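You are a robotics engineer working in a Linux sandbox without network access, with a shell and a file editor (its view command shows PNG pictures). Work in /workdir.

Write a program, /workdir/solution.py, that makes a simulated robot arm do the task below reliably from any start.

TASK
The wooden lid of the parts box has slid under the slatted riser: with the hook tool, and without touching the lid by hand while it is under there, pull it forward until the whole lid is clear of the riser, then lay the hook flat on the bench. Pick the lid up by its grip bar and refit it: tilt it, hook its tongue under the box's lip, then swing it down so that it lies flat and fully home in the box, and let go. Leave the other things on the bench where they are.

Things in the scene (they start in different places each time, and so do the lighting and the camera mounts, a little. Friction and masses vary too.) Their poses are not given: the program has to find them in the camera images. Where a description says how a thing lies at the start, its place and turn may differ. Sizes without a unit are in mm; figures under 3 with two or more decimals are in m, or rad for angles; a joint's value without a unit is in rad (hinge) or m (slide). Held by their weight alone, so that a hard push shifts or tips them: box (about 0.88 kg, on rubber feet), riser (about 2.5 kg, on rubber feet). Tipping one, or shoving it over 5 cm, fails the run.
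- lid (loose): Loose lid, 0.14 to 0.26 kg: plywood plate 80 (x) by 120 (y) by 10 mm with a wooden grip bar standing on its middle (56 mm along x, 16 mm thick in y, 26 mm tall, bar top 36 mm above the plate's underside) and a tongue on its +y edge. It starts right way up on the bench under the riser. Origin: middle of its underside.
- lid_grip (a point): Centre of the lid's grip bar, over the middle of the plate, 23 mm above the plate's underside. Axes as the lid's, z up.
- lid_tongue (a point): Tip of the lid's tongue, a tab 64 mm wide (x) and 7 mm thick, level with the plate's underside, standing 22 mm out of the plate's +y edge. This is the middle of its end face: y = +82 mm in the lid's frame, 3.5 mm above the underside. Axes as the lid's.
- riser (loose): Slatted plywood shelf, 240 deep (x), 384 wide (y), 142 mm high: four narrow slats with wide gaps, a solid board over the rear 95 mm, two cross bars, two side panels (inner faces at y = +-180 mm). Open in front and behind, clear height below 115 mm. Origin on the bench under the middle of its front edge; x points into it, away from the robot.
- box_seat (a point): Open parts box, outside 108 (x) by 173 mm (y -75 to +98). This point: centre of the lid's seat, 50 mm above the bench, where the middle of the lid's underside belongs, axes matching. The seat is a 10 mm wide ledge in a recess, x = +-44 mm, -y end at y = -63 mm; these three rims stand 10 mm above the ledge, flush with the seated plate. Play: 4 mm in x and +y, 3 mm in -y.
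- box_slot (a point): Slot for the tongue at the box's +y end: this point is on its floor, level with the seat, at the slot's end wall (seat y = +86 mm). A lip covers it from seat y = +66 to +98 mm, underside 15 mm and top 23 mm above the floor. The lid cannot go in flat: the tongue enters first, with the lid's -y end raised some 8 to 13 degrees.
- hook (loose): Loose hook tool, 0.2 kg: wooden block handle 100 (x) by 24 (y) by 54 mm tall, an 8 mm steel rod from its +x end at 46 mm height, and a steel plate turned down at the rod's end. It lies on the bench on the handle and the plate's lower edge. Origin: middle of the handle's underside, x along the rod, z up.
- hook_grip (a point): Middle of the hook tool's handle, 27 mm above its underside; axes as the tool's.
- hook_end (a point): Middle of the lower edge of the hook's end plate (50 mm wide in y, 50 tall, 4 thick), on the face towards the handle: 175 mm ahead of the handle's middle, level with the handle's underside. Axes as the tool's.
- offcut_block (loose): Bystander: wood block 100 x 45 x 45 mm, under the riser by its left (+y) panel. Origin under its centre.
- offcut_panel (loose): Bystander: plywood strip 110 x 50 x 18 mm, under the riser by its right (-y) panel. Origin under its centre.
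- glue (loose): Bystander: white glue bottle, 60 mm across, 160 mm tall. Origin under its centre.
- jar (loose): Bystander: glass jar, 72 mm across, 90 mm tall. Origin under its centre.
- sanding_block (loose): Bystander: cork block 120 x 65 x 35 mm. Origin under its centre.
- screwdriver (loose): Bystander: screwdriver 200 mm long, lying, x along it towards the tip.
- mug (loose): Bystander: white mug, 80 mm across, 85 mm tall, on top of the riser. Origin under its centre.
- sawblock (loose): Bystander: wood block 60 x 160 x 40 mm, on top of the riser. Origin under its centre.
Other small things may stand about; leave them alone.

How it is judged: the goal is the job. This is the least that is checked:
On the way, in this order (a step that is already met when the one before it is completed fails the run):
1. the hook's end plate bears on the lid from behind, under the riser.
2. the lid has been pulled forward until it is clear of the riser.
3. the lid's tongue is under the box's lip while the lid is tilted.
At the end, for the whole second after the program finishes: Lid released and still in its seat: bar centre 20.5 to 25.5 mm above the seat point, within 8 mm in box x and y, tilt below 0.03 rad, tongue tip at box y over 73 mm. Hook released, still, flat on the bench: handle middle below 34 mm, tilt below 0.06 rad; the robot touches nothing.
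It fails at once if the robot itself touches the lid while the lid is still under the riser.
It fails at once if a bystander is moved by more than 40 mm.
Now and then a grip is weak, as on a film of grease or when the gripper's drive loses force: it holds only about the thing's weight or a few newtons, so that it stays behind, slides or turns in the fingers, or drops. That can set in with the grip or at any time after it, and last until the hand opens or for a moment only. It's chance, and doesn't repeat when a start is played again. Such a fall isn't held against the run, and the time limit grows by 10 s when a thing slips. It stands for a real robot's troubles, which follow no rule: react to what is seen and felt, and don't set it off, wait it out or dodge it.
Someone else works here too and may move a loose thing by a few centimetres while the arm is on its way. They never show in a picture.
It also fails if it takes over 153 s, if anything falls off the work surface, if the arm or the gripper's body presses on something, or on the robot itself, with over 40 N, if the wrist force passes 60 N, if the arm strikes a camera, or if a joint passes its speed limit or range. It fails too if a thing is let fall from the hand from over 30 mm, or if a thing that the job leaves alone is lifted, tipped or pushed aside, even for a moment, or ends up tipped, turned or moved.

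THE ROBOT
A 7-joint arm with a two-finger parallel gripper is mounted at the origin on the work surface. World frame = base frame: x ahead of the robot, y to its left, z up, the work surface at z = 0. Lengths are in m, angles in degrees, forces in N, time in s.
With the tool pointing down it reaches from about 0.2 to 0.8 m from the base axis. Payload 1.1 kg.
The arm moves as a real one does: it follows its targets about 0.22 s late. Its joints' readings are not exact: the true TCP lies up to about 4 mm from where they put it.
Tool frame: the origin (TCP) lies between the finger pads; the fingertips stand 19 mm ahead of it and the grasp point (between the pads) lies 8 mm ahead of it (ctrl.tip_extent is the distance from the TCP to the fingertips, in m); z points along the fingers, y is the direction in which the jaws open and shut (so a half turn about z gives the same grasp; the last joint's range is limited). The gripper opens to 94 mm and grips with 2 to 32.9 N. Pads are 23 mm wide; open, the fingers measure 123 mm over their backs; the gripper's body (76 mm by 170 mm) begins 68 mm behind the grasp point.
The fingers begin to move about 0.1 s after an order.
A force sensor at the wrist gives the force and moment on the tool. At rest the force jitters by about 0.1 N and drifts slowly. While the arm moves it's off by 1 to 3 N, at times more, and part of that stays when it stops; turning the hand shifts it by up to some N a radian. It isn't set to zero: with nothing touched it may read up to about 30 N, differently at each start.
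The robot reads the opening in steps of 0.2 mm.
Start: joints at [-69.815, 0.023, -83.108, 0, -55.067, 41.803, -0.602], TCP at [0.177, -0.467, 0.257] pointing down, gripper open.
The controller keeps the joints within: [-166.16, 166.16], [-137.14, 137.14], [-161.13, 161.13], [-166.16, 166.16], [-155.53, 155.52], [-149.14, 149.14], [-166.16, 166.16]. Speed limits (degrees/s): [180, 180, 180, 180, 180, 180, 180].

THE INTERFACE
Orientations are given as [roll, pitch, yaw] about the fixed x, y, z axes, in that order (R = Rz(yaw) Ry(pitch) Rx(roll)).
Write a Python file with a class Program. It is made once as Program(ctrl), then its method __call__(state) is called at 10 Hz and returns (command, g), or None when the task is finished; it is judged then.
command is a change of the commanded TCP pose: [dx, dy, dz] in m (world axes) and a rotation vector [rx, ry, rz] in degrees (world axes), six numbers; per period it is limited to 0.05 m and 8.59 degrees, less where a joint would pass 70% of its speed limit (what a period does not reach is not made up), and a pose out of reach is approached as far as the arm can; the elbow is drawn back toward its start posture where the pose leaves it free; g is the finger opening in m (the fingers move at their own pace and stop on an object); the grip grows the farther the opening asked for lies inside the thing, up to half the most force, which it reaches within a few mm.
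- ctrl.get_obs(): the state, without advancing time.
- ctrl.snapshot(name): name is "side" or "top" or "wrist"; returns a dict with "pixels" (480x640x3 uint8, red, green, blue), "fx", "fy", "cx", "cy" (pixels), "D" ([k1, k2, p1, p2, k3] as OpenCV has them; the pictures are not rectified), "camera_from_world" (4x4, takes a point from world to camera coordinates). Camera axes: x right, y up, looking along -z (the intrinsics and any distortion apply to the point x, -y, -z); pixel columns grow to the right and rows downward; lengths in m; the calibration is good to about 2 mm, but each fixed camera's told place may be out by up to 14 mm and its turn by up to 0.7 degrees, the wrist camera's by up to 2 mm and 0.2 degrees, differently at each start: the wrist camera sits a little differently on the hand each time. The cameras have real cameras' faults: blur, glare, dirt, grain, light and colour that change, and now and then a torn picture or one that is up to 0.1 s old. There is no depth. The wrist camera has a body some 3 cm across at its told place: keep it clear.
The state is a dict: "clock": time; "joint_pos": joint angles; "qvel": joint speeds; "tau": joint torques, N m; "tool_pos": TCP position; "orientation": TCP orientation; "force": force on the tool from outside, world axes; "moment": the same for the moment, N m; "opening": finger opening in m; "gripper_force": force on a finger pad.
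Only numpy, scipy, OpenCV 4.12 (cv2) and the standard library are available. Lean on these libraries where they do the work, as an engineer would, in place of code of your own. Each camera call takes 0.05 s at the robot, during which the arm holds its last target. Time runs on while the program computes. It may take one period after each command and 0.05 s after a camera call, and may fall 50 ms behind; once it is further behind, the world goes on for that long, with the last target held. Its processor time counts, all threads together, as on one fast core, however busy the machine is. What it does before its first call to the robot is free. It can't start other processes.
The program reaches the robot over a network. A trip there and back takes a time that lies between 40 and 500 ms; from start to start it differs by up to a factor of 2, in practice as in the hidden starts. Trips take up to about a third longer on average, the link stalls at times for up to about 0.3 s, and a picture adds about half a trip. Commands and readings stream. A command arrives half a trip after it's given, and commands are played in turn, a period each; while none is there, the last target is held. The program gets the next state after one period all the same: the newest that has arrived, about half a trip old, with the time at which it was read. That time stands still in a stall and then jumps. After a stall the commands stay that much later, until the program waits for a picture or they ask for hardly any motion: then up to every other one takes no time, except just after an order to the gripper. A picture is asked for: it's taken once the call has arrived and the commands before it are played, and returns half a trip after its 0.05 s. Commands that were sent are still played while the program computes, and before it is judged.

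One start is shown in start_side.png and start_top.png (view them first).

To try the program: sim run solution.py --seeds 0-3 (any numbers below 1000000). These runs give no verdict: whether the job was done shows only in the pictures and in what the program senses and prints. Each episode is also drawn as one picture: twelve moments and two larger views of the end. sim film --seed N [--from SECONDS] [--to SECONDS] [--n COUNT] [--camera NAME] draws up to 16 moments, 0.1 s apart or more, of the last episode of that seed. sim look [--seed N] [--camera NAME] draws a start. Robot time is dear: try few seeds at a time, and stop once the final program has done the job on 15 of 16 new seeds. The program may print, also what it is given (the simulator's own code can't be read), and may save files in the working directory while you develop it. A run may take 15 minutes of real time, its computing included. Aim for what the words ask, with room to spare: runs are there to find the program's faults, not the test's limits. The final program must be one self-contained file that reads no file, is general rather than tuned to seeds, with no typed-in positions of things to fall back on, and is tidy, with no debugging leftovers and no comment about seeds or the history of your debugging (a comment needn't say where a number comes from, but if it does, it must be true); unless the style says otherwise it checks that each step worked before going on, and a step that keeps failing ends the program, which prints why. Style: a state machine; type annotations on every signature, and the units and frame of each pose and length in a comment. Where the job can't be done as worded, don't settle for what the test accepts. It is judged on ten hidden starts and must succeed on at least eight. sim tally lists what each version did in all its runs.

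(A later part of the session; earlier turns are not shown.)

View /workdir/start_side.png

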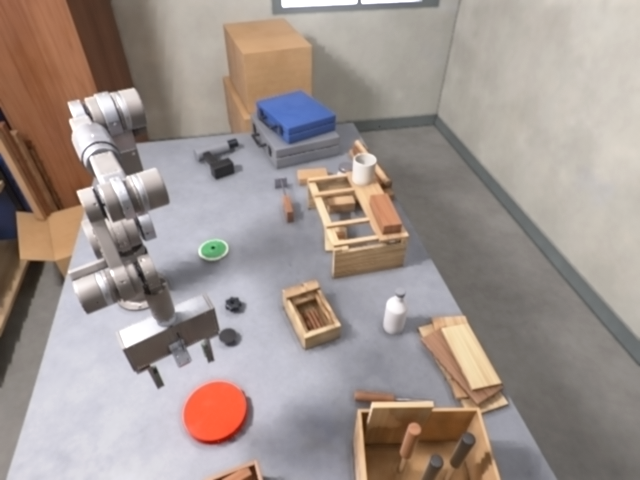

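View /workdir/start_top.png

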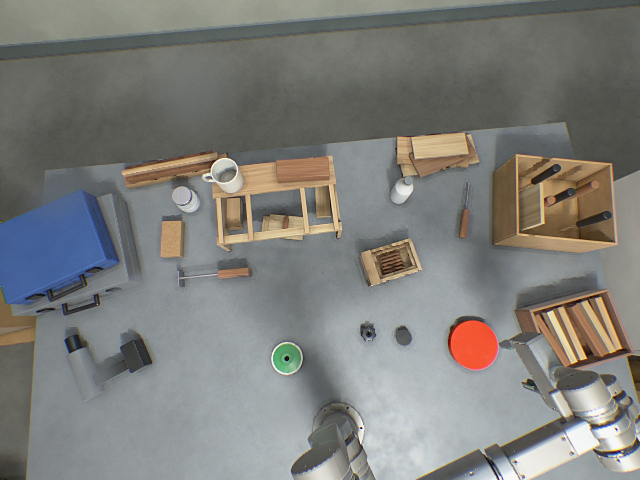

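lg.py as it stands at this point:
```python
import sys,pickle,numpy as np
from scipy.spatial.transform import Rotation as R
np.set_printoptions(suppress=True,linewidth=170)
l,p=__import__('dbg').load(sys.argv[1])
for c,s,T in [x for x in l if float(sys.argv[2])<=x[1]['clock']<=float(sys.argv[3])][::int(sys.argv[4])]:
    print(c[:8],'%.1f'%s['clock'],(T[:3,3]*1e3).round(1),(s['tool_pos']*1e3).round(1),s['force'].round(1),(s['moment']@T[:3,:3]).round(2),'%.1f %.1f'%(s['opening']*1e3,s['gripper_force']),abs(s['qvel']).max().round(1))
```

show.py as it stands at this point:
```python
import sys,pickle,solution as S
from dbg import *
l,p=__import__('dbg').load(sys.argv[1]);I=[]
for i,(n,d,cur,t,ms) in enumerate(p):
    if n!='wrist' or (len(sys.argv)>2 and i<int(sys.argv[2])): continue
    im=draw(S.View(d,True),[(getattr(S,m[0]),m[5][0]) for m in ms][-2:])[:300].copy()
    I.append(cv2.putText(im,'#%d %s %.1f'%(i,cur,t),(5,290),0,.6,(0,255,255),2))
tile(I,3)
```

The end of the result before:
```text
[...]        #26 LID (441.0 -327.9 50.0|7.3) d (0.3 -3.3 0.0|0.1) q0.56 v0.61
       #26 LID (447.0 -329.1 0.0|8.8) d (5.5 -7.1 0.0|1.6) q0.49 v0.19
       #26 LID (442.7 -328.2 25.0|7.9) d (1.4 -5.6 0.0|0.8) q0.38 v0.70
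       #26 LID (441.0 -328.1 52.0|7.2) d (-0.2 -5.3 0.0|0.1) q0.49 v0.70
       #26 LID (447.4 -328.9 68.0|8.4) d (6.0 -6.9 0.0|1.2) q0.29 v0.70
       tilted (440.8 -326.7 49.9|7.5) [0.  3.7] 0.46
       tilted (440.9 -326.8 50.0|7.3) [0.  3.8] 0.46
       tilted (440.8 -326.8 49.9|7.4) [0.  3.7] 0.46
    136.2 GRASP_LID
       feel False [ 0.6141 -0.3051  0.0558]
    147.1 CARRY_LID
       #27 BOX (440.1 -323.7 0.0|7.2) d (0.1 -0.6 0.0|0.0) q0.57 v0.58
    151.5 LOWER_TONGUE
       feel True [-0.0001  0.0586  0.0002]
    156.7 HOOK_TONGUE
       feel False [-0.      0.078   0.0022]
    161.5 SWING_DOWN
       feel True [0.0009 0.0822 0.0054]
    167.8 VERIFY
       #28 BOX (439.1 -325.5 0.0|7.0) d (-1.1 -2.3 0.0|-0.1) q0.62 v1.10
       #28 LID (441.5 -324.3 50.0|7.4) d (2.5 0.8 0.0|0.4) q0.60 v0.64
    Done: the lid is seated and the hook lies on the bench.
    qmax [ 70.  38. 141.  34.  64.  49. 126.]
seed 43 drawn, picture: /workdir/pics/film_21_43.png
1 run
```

```bash
cd /workdir; python3 lg.py 84361 125.4 140 2; echo; python3 lg.py 16170 116 129.3 2; echo;  python3 lg.py 16170 163 168 2; python3 show.py 16170 22
```

View /workdir/m.png

```text
LOWER_TO 125.4 [ 472.2 -337.9   96.4] [ 472. -338.  100.] [-4.5 -3.8 -0.4] [0.1  0.06 0.3 ] 15.9 16.4 0.3
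LOWER_TO 125.6 [ 472.2 -337.9   95.6] [ 472.  -337.9   99.3] [-4.7 -3.9 -0.3] [0.11 0.06 0.3 ] 15.9 16.4 0.3
LOWER_TO 125.8 [ 472.1 -338.    99.2] [ 472.2 -338.1   98.9] [-5.7 -4.   3.4] [0.17 0.21 0.36] 15.9 16.5 0.3
HOOK_TON 126.0 [ 472.1 -338.   100. ] [ 472.5 -338.2   98.5] [-5.8 -4.8  5.7] [0.13 0.27 0.37] 16.1 16.6 0.7
HOOK_TON 126.2 [ 472.1 -338.   101. ] [ 472.9 -338.4   97.5] [-5.7 -5.2  6.8] [0.04 0.19 0.34] 16.1 16.7 0.2
HOOK_TON 126.4 [ 472.1 -338.   101.2] [ 473.  -338.4   97.2] [-5.5 -5.4  6.9] [0.05 0.19 0.33] 16.1 16.8 0.2
HOOK_TON 126.6 [ 472.1 -338.   101.2] [ 473.  -338.4   97.1] [-5.6 -5.3  6.7] [0.03 0.17 0.33] 16.3 16.8 0.1
HOOK_TON 126.8 [ 472.1 -338.   101.2] [ 473.  -338.4   97.1] [-5.6 -5.5  6.7] [0.04 0.17 0.33] 16.3 16.8 0.2
HOOK_TON 127.0 [ 472.1 -338.   101.2] [ 472.9 -338.3   97.1] [-4.6 -5.4  6.5] [0.05 0.   0.28] 16.3 16.8 0.2
HOOK_TON 127.2 [ 472.1 -338.   101.2] [ 472.8 -338.3   97.1] [-4.5 -5.4  6.4] [ 0.06 -0.05  0.26] 16.3 16.8 0.2
HOOK_TON 127.2 [ 472.1 -338.   101.2] [ 472.8 -338.3   97.1] [-4.5 -5.4  6.4] [ 0.06 -0.05  0.26] 16.3 16.8 0.2
HOOK_TON 127.6 [ 472.1 -338.   101.2] [ 472.8 -338.3   97.1] [-4.4 -5.5  6.5] [ 0.06 -0.06  0.25] 16.3 16.8 0.1
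HOOK_TON 127.8 [ 472.1 -338.   101.2] [ 472.8 -338.3   97.1] [-4.5 -5.4  6.6] [ 0.06 -0.06  0.26] 16.3 16.8 0.1
HOOK_TON 128.0 [ 472.1 -338.   101.2] [ 472.8 -338.3   97.1] [-4.4 -5.5  6.5] [ 0.06 -0.06  0.26] 16.3 16.8 0.1
HOOK_TON 128.2 [ 472.6 -336.1  101.2] [ 472.8 -338.3   97.1] [-4.4 -5.5  6.4] [ 0.06 -0.06  0.26] 16.3 16.8 0.1
HOOK_TON 128.4 [ 473.  -334.3  101.2] [ 472.8 -338.3   97.1] [-4.5 -5.4  6.6] [ 0.06 -0.06  0.25] 16.3 16.8 0.1
HOOK_TON 128.7 [ 473.4 -332.4  101.2] [ 472.8 -338.3   97.1] [-4.4 -5.6  6.4] [ 0.05 -0.06  0.26] 16.3 16.8 0.1
HOOK_TON 128.8 [ 473.9 -330.5  101.2] [ 472.8 -338.3   97.1] [-4.5 -5.5  6.5] [ 0.06 -0.06  0.26] 16.3 16.8 0.1
HOOK_TON 129.0 [ 474.3 -328.7  101.2] [ 472.9 -338.1   97.1] [-4.9 -5.6  6.5] [-0.    0.04  0.28] 16.3 16.8 1.2
HOOK_TON 129.2 [ 474.8 -326.8  101.2] [ 474.1 -336.5   97.1] [-5.6 -5.6  6.9] [0.01 0.11 0.32] 16.3 16.8 1.0
HOOK_TON 129.4 [ 475.2 -325.   101.2] [ 475.  -335.1   97.1] [-5.4 -5.6  6.7] [0.01 0.11 0.32] 16.3 16.8 1.0
HOOK_TON 129.6 [ 475.6 -323.1  101.2] [ 476.1 -333.6   97.1] [-5.2 -5.6  6.7] [0.01 0.12 0.32] 16.3 16.8 1.0
HOOK_TON 129.7 [ 476.1 -321.2  101.2] [ 476.5 -332.6   97. ] [-5.3 -5.7  6.7] [-0.    0.07  0.3 ] 16.3 16.8 1.0
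HOOK_TON 130.0 [ 476.5 -319.4  101.2] [ 477.1 -329.6   97.1] [-5.3 -5.9  6.4] [-0.01  0.02  0.28] 16.1 16.7 0.9
HOOK_TON 130.2 [ 476.5 -319.4  101.2] [ 477.5 -327.8   97.1] [-5.1 -5.6  6.4] [-0.01  0.01  0.28] 16.1 16.7 1.0
HOOK_TON 130.4 [ 476.5 -319.4  101.2] [ 477.8 -326.    97.1] [-4.9 -5.6  6.1] [-0.01  0.02  0.27] 16.1 16.7 1.1
HOOK_TON 130.6 [ 476.5 -319.4  101.2] [ 478.2 -324.2   97.1] [-5.3 -5.4  6.2] [-0.01  0.01  0.27] 16.1 16.7 1.0
HOOK_TON 130.8 [ 476.5 -319.4  101.2] [ 478.7 -321.7   97. ] [-5.1 -5.7  6.2] [0.   0.02 0.27] 16.1 16.7 0.8
HOOK_TON 131.1 [ 476.5 -319.4  101.2] [ 478.9 -320.9   97. ] [-4.9 -5.5  6.3] [-0.01  0.01  0.27] 16.1 16.7 0.3
SWING_DO 131.2 [ 476.5 -319.4  101.7] [ 479.  -320.8   97. ] [-5.  -5.8  6.3] [-0.03  0.01  0.28] 16.1 16.7 0.2
SWING_DO 131.4 [ 476.5 -319.6  101.3] [ 478.9 -320.8   97. ] [-4.9 -5.9  6.2] [-0.02  0.02  0.27] 16.1 16.7 0.2
SWING_DO 131.6 [ 476.4 -319.9  100.9] [ 479.  -320.8   97.1] [-5.  -5.7  6.4] [-0.03  0.02  0.27] 16.1 16.7 0.1
SWING_DO 131.8 [ 476.3 -320.1  100.2] [ 479.  -320.8   97. ] [-4.9 -5.8  6.3] [-0.03  0.02  0.28] 16.1 16.7 0.1
SWING_DO 132.0 [ 476.4 -319.8   99.5] [ 479.  -320.8   97.1] [-4.9 -5.9  6.2] [-0.03  0.02  0.27] 16.1 16.7 0.1
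SWING_DO 132.2 [ 476.5 -319.5   98.8] [ 479.  -320.8   97.1] [-5.  -5.8  6.2] [-0.03  0.02  0.27] 16.1 16.7 0.2
SWING_DO 132.4 [ 476.6 -318.9   97.7] [ 479.  -320.8   97.1] [-4.3 -5.7  6.2] [ 0.03 -0.11  0.22] 16.1 16.7 1.7
SWING_DO 132.6 [ 476.7 -318.4   96.6] [ 479.9 -318.7   96.6] [-4.8 -5.8  6.3] [0.   0.05 0.28] 16.1 16.7 2.4
SWING_DO 132.8 [ 476.8 -318.1   95.5] [ 479.4 -317.1   95.8] [-3.1 -5.   5.6] [ 0.17 -0.24  0.2 ] 16.1 16.7 4.8
SWING_DO 133.0 [ 476.7 -318.7   94.3] [ 476.4 -316.7   95.6] [-3.9 -3.1  2.4] [ 0.36 -0.12  0.24] 16.1 16.4 2.9
SWING_DO 133.2 [ 476.5 -319.3   93.2] [ 475.2 -318.3   97. ] [-4.5 -3.6 -0.6] [0.07 0.09 0.28] 15.9 16.3 4.2
SWING_DO 133.4 [ 476.4 -319.8   92. ] [ 476.4 -318.9   98.5] [-4.4 -3.7 -0.2] [0.06 0.08 0.28] 15.9 16.3 4.2
SWING_DO 133.6 [ 476.3 -320.4   90.9] [ 476.5 -318.3   96.5] [-4.7 -3.6 -0.4] [0.06 0.1  0.29] 15.9 16.3 4.4
SWING_DO 133.8 [ 476.2 -320.9   89.7] [ 476.5 -318.2   95.4] [-4.5 -3.7 -0.6] [0.05 0.09 0.28] 15.9 16.3 4.2
SWING_DO 134.0 [ 476.  -321.4   88.5] [ 476.3 -318.8   93.8] [-4.4 -2.9 -0.5] [0.04 0.1  0.27] 15.9 16.3 4.1
SWING_DO 134.2 [ 475.9 -321.9   87.3] [ 476.1 -319.2   92.8] [-4.4 -3.1 -0.4] [0.02 0.1  0.27] 15.9 16.3 4.1
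SWING_DO 134.3 [ 475.9 -321.9   87.3] [ 476.  -319.6   92. ] [-4.8 -3.   0. ] [0.02 0.1  0.26] 15.9 16.3 4.1
SWING_DO 134.6 [ 475.9 -321.9   87.3] [ 475.8 -320.3   90.3] [-4.3 -3.3 -0.4] [0.01 0.09 0.26] 15.9 16.3 4.1
SWING_DO 134.8 [ 475.9 -321.9   87.3] [ 475.7 -320.8   89.2] [-4.4 -3.2 -0.4] [0.   0.1  0.26] 15.9 16.3 4.0
SWING_DO 135.0 [ 475.9 -321.9   87.3] [ 475.6 -321.2   88.3] [-4.7 -3.2 -0. ] [-0.    0.1   0.26] 15.9 16.3 4.0
SWING_DO 135.2 [ 475.9 -321.9   87. ] [ 475.5 -321.8   87.3] [-4.4 -3.1 -0.4] [-0.02  0.1   0.27] 15.9 16.3 1.2
SWING_DO 135.4 [ 475.9 -321.9   86.5] [ 475.6 -321.7   87.3] [-4.5 -3.1 -0.2] [-0.01  0.1   0.27] 15.9 16.3 0.2
SWING_DO 135.6 [ 475.9 -321.9   85.9] [ 475.6 -321.7   87.3] [-4.4 -3.1 -0.3] [-0.01  0.09  0.27] 15.9 16.3 0.2
SWING_DO 135.8 [ 475.9 -321.9   85.4] [ 475.6 -321.7   87.2] [-4.8 -2.9 -0.3] [0.   0.13 0.26] 15.9 16.3 0.6
SWING_DO 136.0 [ 475.9 -321.9   84.8] [ 475.9 -321.9   87.2] [-4.4 -3.  -0.3] [-0.01  0.1   0.26] 15.9 16.3 0.1
SWING_DO 136.2 [ 475.9 -321.9   84.2] [ 475.8 -321.8   86.9] [-4.3 -3.  -0.2] [-0.01  0.1   0.26] 15.9 16.3 0.2
SWING_DO 136.4 [ 475.9 -321.9   83.7] [ 476.  -322.    86.6] [-4.3 -3.1 -0.2] [-0.02  0.1   0.26] 15.9 16.3 0.2
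SWING_DO 136.6 [ 475.9 -321.9   83.1] [ 476.2 -322.1   86.3] [-4.3 -3.  -0.5] [-0.02  0.08  0.26] 15.9 16.3 1.1
SWING_DO 136.8 [ 475.9 -321.9   82.8] [ 476.4 -322.3   86. ] [-4.5 -3.1 -0.2] [-0.02  0.1   0.26] 15.9 16.3 0.4
SWING_DO 137.0 [ 475.9 -321.9   82.8] [ 476.9 -322.6   85.7] [-4.5 -2.9 -0.5] [-0.02  0.09  0.27] 15.9 16.3 0.2
SWING_DO 137.2 [ 475.9 -321.9   82.8] [ 477.  -322.7   85.4] [-4.4 -3.   0.3] [-0.02  0.13  0.25] 15.9 16.3 0.2
SWING_DO 137.4 [ 477.  -322.7   84.9] [ 477.  -322.7   84.8] [-4.  -2.3  5.6] [0.01 0.15 0.28] 15.9 16.4 0.1
SWING_DO 137.6 [ 477.  -322.7   84.9] [ 477.  -322.7   84.8] [-4.4 -2.2  8.3] [0.07 0.22 0.28] 15.9 16.4 0.1
SWING_DO 137.8 [ 477.  -322.7   84.9] [ 477.  -322.7   84.8] [-4.3 -2.1  8.1] [0.08 0.21 0.27] 15.9 16.4 0.2
SWING_DO 138.0 [ 477.  -322.7   84.9] [ 477.  -322.7   84.8] [-4.3 -2.1  8.2] [0.08 0.21 0.28] 15.9 16.4 0.1
SWING_DO 138.2 [ 477.  -322.7   84.9] [ 477.  -322.7   84.8] [-4.3 -2.2  8.1] [0.07 0.2  0.28] 15.9 16.4 0.2
SWING_DO 138.4 [ 477.  -322.7   84.9] [ 476.8 -322.5   84.3] [-4.7 -3.1  0.9] [0.02 0.13 0.27] 19.3 0.0 1.2
SWING_DO 138.7 [ 477.  -322.7   86.8] [ 476.1 -322.    82.8] [-4.4 -3.1  1.2] [-0.    0.09  0.26] 50.0 0.0 0.4
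SWING_DO 138.8 [ 477.  -322.7  101.8] [ 475.9 -321.9   82.8] [-4.4 -3.1  1.4] [-0.01  0.08  0.26] 51.9 0.0 0.3
SWING_DO 139.0 [ 477.  -322.7  128. ] [ 476.  -322.    83.1] [-4.3 -3.4  1.4] [-0.01  0.08  0.26] 52.1 0.0 1.0
SWING_DO 139.2 [ 477.  -322.7  143. ] [ 477.  -322.7   84.3] [-4.4 -3.2  1.1] [-0.    0.08  0.26] 52.1 0.0 0.1
VERIFY 139.4 [ 474.2 -322.   148. ] [ 477.  -322.7   84.7] [-4.2 -3.2  1.3] [-0.01  0.08  0.26] 52.1 0.0 1.0
VERIFY 139.6 [ 452.  -317.   173.1] [ 475.9 -321.9   89.7] [-4.5 -3.7  0.1] [-0.01  0.07  0.26] 52.1 0.0 5.3
VERIFY 139.8 [ 421.5 -310.   207.5] [ 477.  -322.7  113.9] [-4.7 -3.8  1.3] [-0.01  0.07  0.27] 52.1 0.0 8.0

LOWER_TO 116.1 [ 432.6 -339.    96.2] [ 432.5 -339.2   99. ] [ 0.5  2.6 -3.2] [0.06 0.08 0.09] 15.9 16.4 0.3
LOWER_TO 116.2 [ 432.6 -339.    95.4] [ 432.5 -339.2   98.7] [ 0.5  2.5 -2.6] [0.06 0.1  0.11] 15.9 16.5 0.3
HOOK_TON 116.5 [ 432.7 -339.2   98.6] [ 432.9 -339.3   98.1] [0.  2.1 0.1] [0.08 0.22 0.14] 15.9 16.5 0.4
HOOK_TON 116.7 [ 432.7 -339.2   99.6] [ 433.1 -339.4   97.2] [0.2 1.5 1. ] [0.01 0.16 0.13] 16.1 16.5 0.4
HOOK_TON 116.9 [ 432.6 -339.3  100.4] [ 433.1 -339.4   96.4] [0.6 1.4 1. ] [-0.02  0.08  0.1 ] 16.3 16.5 0.1
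HOOK_TON 117.1 [ 432.6 -339.3  100.4] [ 433.1 -339.4   96.4] [0.6 1.5 1.2] [0.01 0.09 0.1 ] 16.3 16.5 0.1
HOOK_TON 117.3 [ 432.6 -339.3  100.4] [ 432.5 -339.    96.3] [1.5 1.8 0.6] [ 0.03 -0.07  0.04] 16.3 16.4 0.9
HOOK_TON 117.5 [ 432.6 -339.3  100.4] [ 431.2 -338.3   96.1] [1.5 1.7 0.5] [ 0.05 -0.07  0.03] 16.3 16.5 0.8
HOOK_TON 117.7 [ 432.6 -339.3  100.4] [ 430.8 -338.1   96.8] [ 0.8  3.5 -0.6] [ 0.32 -0.01  0.07] 16.1 16.4 0.6
HOOK_TON 117.9 [ 432.6 -339.3  100.4] [ 431.2 -338.4   98.3] [ 0.6  2.4 -3.3] [0.06 0.09 0.1 ] 15.9 16.4 0.5
HOOK_TON 118.1 [ 432.6 -339.3  100.4] [ 431.8 -338.8   99.5] [ 0.5  2.7 -3.2] [0.05 0.08 0.1 ] 15.9 16.4 0.3
HOOK_TON 118.3 [ 432.6 -339.3  100.4] [ 432.1 -339.   100.2] [ 0.8  2.7 -3.3] [0.06 0.09 0.1 ] 15.9 16.4 0.1
HOOK_TON 118.5 [ 432.4 -337.3  100.4] [ 432.2 -339.   100.3] [ 0.5  2.7 -3.1] [0.06 0.09 0.1 ] 15.9 16.4 0.1
HOOK_TON 118.7 [ 432.2 -335.4  100.4] [ 432.2 -339.1  100.3] [ 0.6  2.5 -3.2] [0.05 0.09 0.1 ] 15.9 16.4 0.2
HOOK_TON 118.9 [ 431.9 -333.5  100.4] [ 432.2 -339.1  100.4] [ 0.5  2.7 -3.4] [0.07 0.1  0.11] 15.9 16.4 0.1
HOOK_TON 119.1 [ 431.7 -331.6  100.4] [ 432.5 -339.2  101.4] [ 1.   2.9 -3.6] [0.07 0.11 0.11] 15.9 16.4 1.2
HOOK_TON 119.3 [ 431.4 -329.7  100.4] [ 434.  -339.   103.3] [ 0.6  2.7 -3.2] [0.06 0.09 0.11] 15.9 16.4 1.5
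HOOK_TON 119.5 [ 431.2 -327.8  100.4] [ 434.2 -336.5  102.8] [ 0.9  3.1 -3.3] [0.06 0.09 0.1 ] 15.9 16.4 2.2
HOOK_TON 119.7 [ 431.  -325.9  100.4] [ 432.5 -333.1  101. ] [ 0.9  2.6 -2.9] [0.07 0.09 0.09] 15.9 16.4 1.4
HOOK_TON 119.9 [ 430.7 -324.   100.4] [ 431.9 -330.5  100.6] [ 0.6  2.2 -3. ] [0.06 0.09 0.1 ] 15.9 16.4 1.0
HOOK_TON 120.1 [ 430.5 -322.   100.4] [ 431.6 -328.4  100.4] [ 0.8  2.8 -3. ] [0.06 0.1  0.1 ] 15.9 16.4 1.0
HOOK_TON 120.3 [ 430.2 -320.1  100.4] [ 431.4 -326.9  100.4] [ 0.7  2.2 -3.1] [0.07 0.1  0.1 ] 15.9 16.4 1.1
HOOK_TON 120.5 [ 430.2 -320.1  100.4] [ 431.2 -324.9  100.3] [ 0.8  2.3 -3.2] [0.06 0.09 0.09] 15.9 16.4 1.1
HOOK_TON 120.7 [ 430.2 -320.1  100.4] [ 431.  -322.4  100.3] [ 1.   2.5 -3. ] [0.06 0.08 0.1 ] 15.9 16.4 1.0
HOOK_TON 120.9 [ 430.2 -320.1  100.4] [ 430.5 -321.2  100.4] [ 0.7  2.4 -3.1] [0.07 0.09 0.1 ] 15.9 16.5 0.9
SWING_DO 121.1 [ 430.3 -320.3  100.7] [ 430.3 -320.3  100.4] [ 0.9  2.5 -3.1] [0.06 0.08 0.1 ] 15.9 16.4 0.3
SWING_DO 121.3 [ 430.3 -320.5  100.3] [ 430.2 -320.2  100.4] [ 0.6  2.6 -3. ] [0.06 0.09 0.09] 15.9 16.4 0.1
SWING_DO 121.5 [ 430.3 -320.9   99.8] [ 430.2 -320.2  100.4] [ 0.7  2.6 -3.1] [0.06 0.09 0.09] 15.9 16.4 0.1
SWING_DO 121.7 [ 430.3 -320.7   99.1] [ 430.2 -320.2  100.5] [ 0.7  2.5 -3.2] [0.06 0.09 0.1 ] 15.9 16.4 0.1
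SWING_DO 121.9 [ 430.3 -320.4   98.4] [ 429.9 -320.   100.4] [ 0.9  2.5 -3.1] [0.05 0.08 0.09] 15.9 16.4 1.7
SWING_DO 122.1 [ 430.2 -320.    97.5] [ 430.4 -317.7  100.5] [ 0.6  2.8 -3.2] [0.07 0.09 0.09] 15.9 16.4 2.6
SWING_DO 122.3 [ 430.1 -319.4   96.4] [ 430.8 -319.7  100.3] [ 0.3  2.4 -3.2] [0.04 0.1  0.09] 15.9 16.5 2.5
SWING_DO 122.5 [ 430.1 -318.9   95.2] [ 430.4 -320.5   99. ] [ 0.6  2.5 -3.1] [0.03 0.08 0.09] 15.9 16.4 2.5
SWING_DO 122.7 [ 430.1 -319.1   94.1] [ 430.1 -320.3   98.3] [ 0.8  2.8 -3.3] [0.03 0.09 0.09] 15.9 16.4 2.8
SWING_DO 122.9 [ 430.2 -319.7   93. ] [ 430.1 -319.8   97.1] [ 0.6  2.2 -3.2] [0.02 0.1  0.09] 15.9 16.4 3.5
SWING_DO 123.0 [ 430.3 -320.3   91.8] [ 430.1 -319.5   96.5] [ 0.6  2.6 -3.5] [0.01 0.1  0.09] 15.9 16.4 3.4
SWING_DO 123.3 [ 430.3 -320.9   90.7] [ 430.1 -319.    95. ] [ 0.4  2.9 -3. ] [-0.    0.09  0.09] 15.9 16.4 3.5
SWING_DO 123.5 [ 430.4 -321.4   89.5] [ 430.1 -319.4   93.9] [ 0.5  2.9 -3. ] [-0.02  0.1   0.09] 15.9 16.4 3.4
SWING_DO 123.7 [ 430.5 -321.9   88.4] [ 430.2 -319.8   93. ] [ 0.5  3.3 -3.2] [-0.03  0.1   0.1 ] 15.9 16.4 3.4
SWING_DO 123.9 [ 430.5 -322.4   87.2] [ 430.3 -320.5   91.6] [ 0.5  3.2 -3.1] [-0.05  0.09  0.1 ] 15.9 16.4 3.4
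SWING_DO 124.1 [ 430.6 -322.7   86.6] [ 430.3 -321.    90.5] [ 0.6  2.9 -3. ] [-0.06  0.1   0.09] 15.9 16.4 3.3
SWING_DO 124.3 [ 430.6 -322.7   86.6] [ 430.4 -321.6   89.3] [ 0.6  3.  -2.9] [-0.07  0.1   0.09] 15.9 16.4 3.2
SWING_DO 124.5 [ 430.6 -322.7   86.6] [ 430.5 -322.    88.2] [ 0.4  2.8 -2.8] [-0.08  0.09  0.1 ] 15.9 16.5 3.1
SWING_DO 124.7 [ 430.6 -322.7   86.6] [ 430.5 -322.5   87.2] [ 0.2  2.8 -3.2] [-0.09  0.09  0.1 ] 15.9 16.4 2.4
SWING_DO 124.8 [ 430.6 -322.7   86.1] [ 430.5 -322.8   86.7] [ 0.6  3.  -3. ] [-0.1  0.1  0.1] 15.9 16.4 0.7
SWING_DO 125.1 [ 430.6 -322.7   85.5] [ 430.5 -322.7   86.7] [ 0.4  3.1 -3.1] [-0.1   0.09  0.1 ] 15.9 16.4 0.2
SWING_DO 125.2 [ 430.6 -322.7   84.9] [ 430.5 -322.7   86.7] [ 0.5  3.  -3. ] [-0.1   0.09  0.1 ] 15.9 16.4 0.1
SWING_DO 125.5 [ 430.6 -322.7   84.4] [ 430.5 -322.6   86.4] [ 0.5  2.9 -2.9] [-0.09  0.09  0.1 ] 15.9 16.4 0.2
SWING_DO 125.7 [ 430.6 -322.7   83.8] [ 430.4 -322.6   86.1] [ 0.4  3.  -3. ] [-0.1  0.1  0.1] 15.9 16.4 0.2
SWING_DO 125.9 [ 430.6 -322.7   83.2] [ 430.3 -322.6   85.9] [ 0.4  3.  -3. ] [-0.1   0.1   0.11] 15.9 16.4 0.3
SWING_DO 126.1 [ 430.6 -322.7   82.7] [ 430.6 -322.8   85.5] [ 0.6  3.1 -3. ] [-0.1  0.1  0.1] 15.9 16.4 0.4
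SWING_DO 126.3 [ 430.6 -322.7   82.1] [ 430.8 -322.9   85.2] [ 0.4  3.  -2.9] [-0.09  0.09  0.1 ] 15.9 16.4 0.3
SWING_DO 126.5 [ 430.6 -322.7   82.1] [ 430.9 -323.    84.8] [ 0.7  3.2 -3.1] [-0.1  0.1  0.1] 15.9 16.5 0.3
SWING_DO 126.6 [ 430.6 -322.7   82.1] [ 431.4 -323.4   84.7] [ 0.2  3.1 -2.9] [-0.09  0.11  0.1 ] 15.9 16.4 0.5
SWING_DO 126.9 [ 431.4 -323.4   84.1] [ 431.4 -323.4   84.1] [-0.1  3.3  1.7] [0.04 0.16 0.09] 15.9 16.4 0.1
SWING_DO 127.1 [ 431.4 -323.4   84.1] [ 431.4 -323.4   83.2] [0.7 2.6 2. ] [-0.13  0.08  0.09] 15.9 16.5 0.3
SWING_DO 127.3 [ 431.4 -323.4   84.1] [ 431.3 -323.4   83. ] [1.  1.2 2.2] [-0.32  0.04  0.09] 15.9 16.4 0.5
SWING_DO 127.5 [ 431.4 -323.4   84.1] [ 431.  -323.1   82. ] [0.9 1.5 1.9] [-0.33  0.05  0.08] 15.9 16.5 0.2
SWING_DO 127.7 [ 431.4 -323.4   84.1] [ 430.2 -322.4   81.6] [ 0.8  2.9 -1.2] [-0.1   0.07  0.1 ] 22.9 0.0 0.5
SWING_DO 127.9 [ 431.4 -323.4   85.9] [ 429.8 -319.9   81.8] [-0.2  9.6  7.5] [0.88 0.04 0.11] 51.3 4.5 0.3
SWING_DO 128.1 [ 431.4 -323.4  100.9] [ 429.8 -319.9   81.8] [-0.3 10.7  8. ] [1.05 0.03 0.11] 51.9 4.9 0.1
SWING_DO 128.3 [ 431.4 -323.4  127.2] [ 429.8 -319.8   81.8] [-0.2 10.7  8.1] [1.06 0.02 0.11] 51.9 4.9 0.1
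SWING_DO 128.5 [ 431.4 -323.4  142.2] [ 429.7 -319.8   81.8] [ 0.1 10.3  7.8] [ 1.   -0.04  0.13] 51.9 4.7 0.6
VERIFY 128.7 [ 428.6 -323.8  147.2] [ 429.8 -320.2   85.3] [ 0.5  3.4 -1.4] [-0.09  0.1   0.1 ] 52.1 0.0 5.0
VERIFY 128.9 [ 405.9 -326.8  172.5] [ 431.4 -322.4  110.8] [ 0.9  2.9 -2.4] [-0.09  0.09  0.1 ] 52.1 0.0 8.8
VERIFY 129.1 [ 374.8 -331.1  207.3] [ 432.  -323.5  132.8] [ 0.2  2.9 -1.9] [-0.09  0.09  0.1 ] 52.1 0.0 5.6
VERIFY 129.3 [ 363.5 -332.6  220. ] [ 430.6 -323.4  142.7] [ 1.1  3.2 -1.9] [-0.09  0.08  0.09] 52.1 0.0 3.6

SWING_DO 163.1 [ 430.6 -319.    97.9] [ 430.5 -320.6  101.5] [ 0.9  2.9 -3.3] [0.04 0.1  0.1 ] 16.3 16.1 2.7
SWING_DO 163.3 [ 430.7 -319.7   96.7] [ 430.6 -320.2  100.6] [ 0.7  2.8 -3.7] [0.02 0.1  0.09] 16.3 16.1 3.5
SWING_DO 163.5 [ 430.8 -320.3   95.6] [ 430.5 -319.8   99.6] [ 0.7  3.  -2.9] [0.01 0.11 0.1 ] 16.3 16.1 3.5
SWING_DO 163.7 [ 430.9 -320.9   94.4] [ 430.5 -319.5   98.5] [ 1.   2.6 -3.3] [-0.06  0.12  0.1 ] 16.3 16.1 3.3
SWING_DO 163.9 [ 430.9 -321.5   93.3] [ 430.6 -319.9   97.5] [ 0.8  2.1 -2.9] [-0.16  0.12  0.11] 16.3 16.0 3.5
SWING_DO 164.0 [ 431.  -322.1   92.1] [ 430.7 -320.4   96.5] [ 1.   1.9 -3.4] [-0.21  0.12  0.11] 16.3 16.0 3.4
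SWING_DO 164.3 [ 431.1 -322.6   90.9] [ 430.8 -321.    95.1] [ 0.7  1.7 -3.2] [-0.24  0.11  0.11] 16.3 16.0 3.3
SWING_DO 164.5 [ 431.1 -323.2   89.8] [ 430.8 -321.5   94. ] [ 0.6  2.2 -2.6] [-0.26  0.1   0.11] 16.3 16.0 3.3
SWING_DO 164.7 [ 431.1 -323.2   89.8] [ 430.8 -321.6   93.1] [ 0.5  3.7 -1.2] [-0.07  0.12  0.09] 16.1 16.1 3.2
SWING_DO 164.9 [ 431.1 -323.2   89.8] [ 431.3 -322.4   92.7] [-0.2  4.7  4.2] [0.21 0.26 0.1 ] 16.1 16.3 3.1
SWING_DO 165.1 [ 431.1 -323.2   89.8] [ 431.6 -323.1   92.5] [-0.8  5.3  8.1] [0.35 0.37 0.13] 15.9 16.4 3.1
SWING_DO 165.3 [ 431.1 -323.2   89.5] [ 432.  -323.7   92.5] [-1.   5.6  8.7] [0.35 0.41 0.14] 15.9 16.4 0.7
SWING_DO 165.5 [ 431.1 -323.2   88.9] [ 432.1 -323.8   92.5] [-1.1  5.6  8.7] [0.31 0.41 0.13] 15.9 16.4 0.1
SWING_DO 165.7 [ 431.1 -323.2   88.4] [ 432.1 -323.9   92.5] [-1.   5.6  8.7] [0.29 0.42 0.12] 15.9 16.4 0.2
SWING_DO 165.9 [ 431.1 -323.2   87.8] [ 432.1 -323.9   92.5] [-1.   5.3  9.5] [0.32 0.41 0.13] 15.9 16.4 0.2
SWING_DO 166.1 [ 432.1 -323.9   92.4] [ 432.1 -323.9   92.4] [-1.4  5.8 11.5] [0.36 0.45 0.13] 15.9 16.4 0.1
SWING_DO 166.3 [ 432.1 -323.9   92.4] [ 432.1 -323.9   92.4] [-1.7  5.8 13.3] [0.43 0.49 0.13] 15.9 16.5 0.1
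SWING_DO 166.5 [ 432.1 -323.9   92.4] [ 432.1 -323.9   92.4] [-1.8  6.  15.4] [0.48 0.52 0.13] 15.9 16.5 0.2
SWING_DO 166.7 [ 432.1 -323.9   92.4] [ 432.3 -324.    92.5] [-1.3  4.5  5.6] [0.19 0.44 0.13] 15.9 16.4 1.0
SWING_DO 166.9 [ 432.1 -323.9   92.4] [ 432.4 -324.2   92.5] [0.  3.5 1.6] [-0.08  0.23  0.13] 15.9 16.4 0.4
SWING_DO 167.1 [ 432.1 -323.9   94.3] [ 432.1 -323.9   91.9] [ 0.8  2.8 -1.8] [-0.11  0.08  0.1 ] 48.2 0.0 0.8
SWING_DO 167.3 [ 432.1 -323.9  109.3] [ 431.9 -323.8   91.9] [ 0.7  3.1 -1.8] [-0.08  0.09  0.11] 51.9 0.0 0.1
SWING_DO 167.5 [ 432.1 -323.9  135.6] [ 431.9 -323.8   91.9] [ 0.7  3.  -1.7] [-0.09  0.1   0.1 ] 52.1 0.0 0.2
SWING_DO 167.7 [ 432.1 -323.9  150.6] [ 431.6 -323.5   92.2] [ 0.7  2.9 -1.7] [-0.08  0.09  0.1 ] 52.1 0.0 1.2
VERIFY 167.8 [ 429.3 -324.3  155.3] [ 431.  -323.1   95.7] [ 0.6  2.9 -1.8] [-0.08  0.09  0.09] 52.1 0.0 4.6
```

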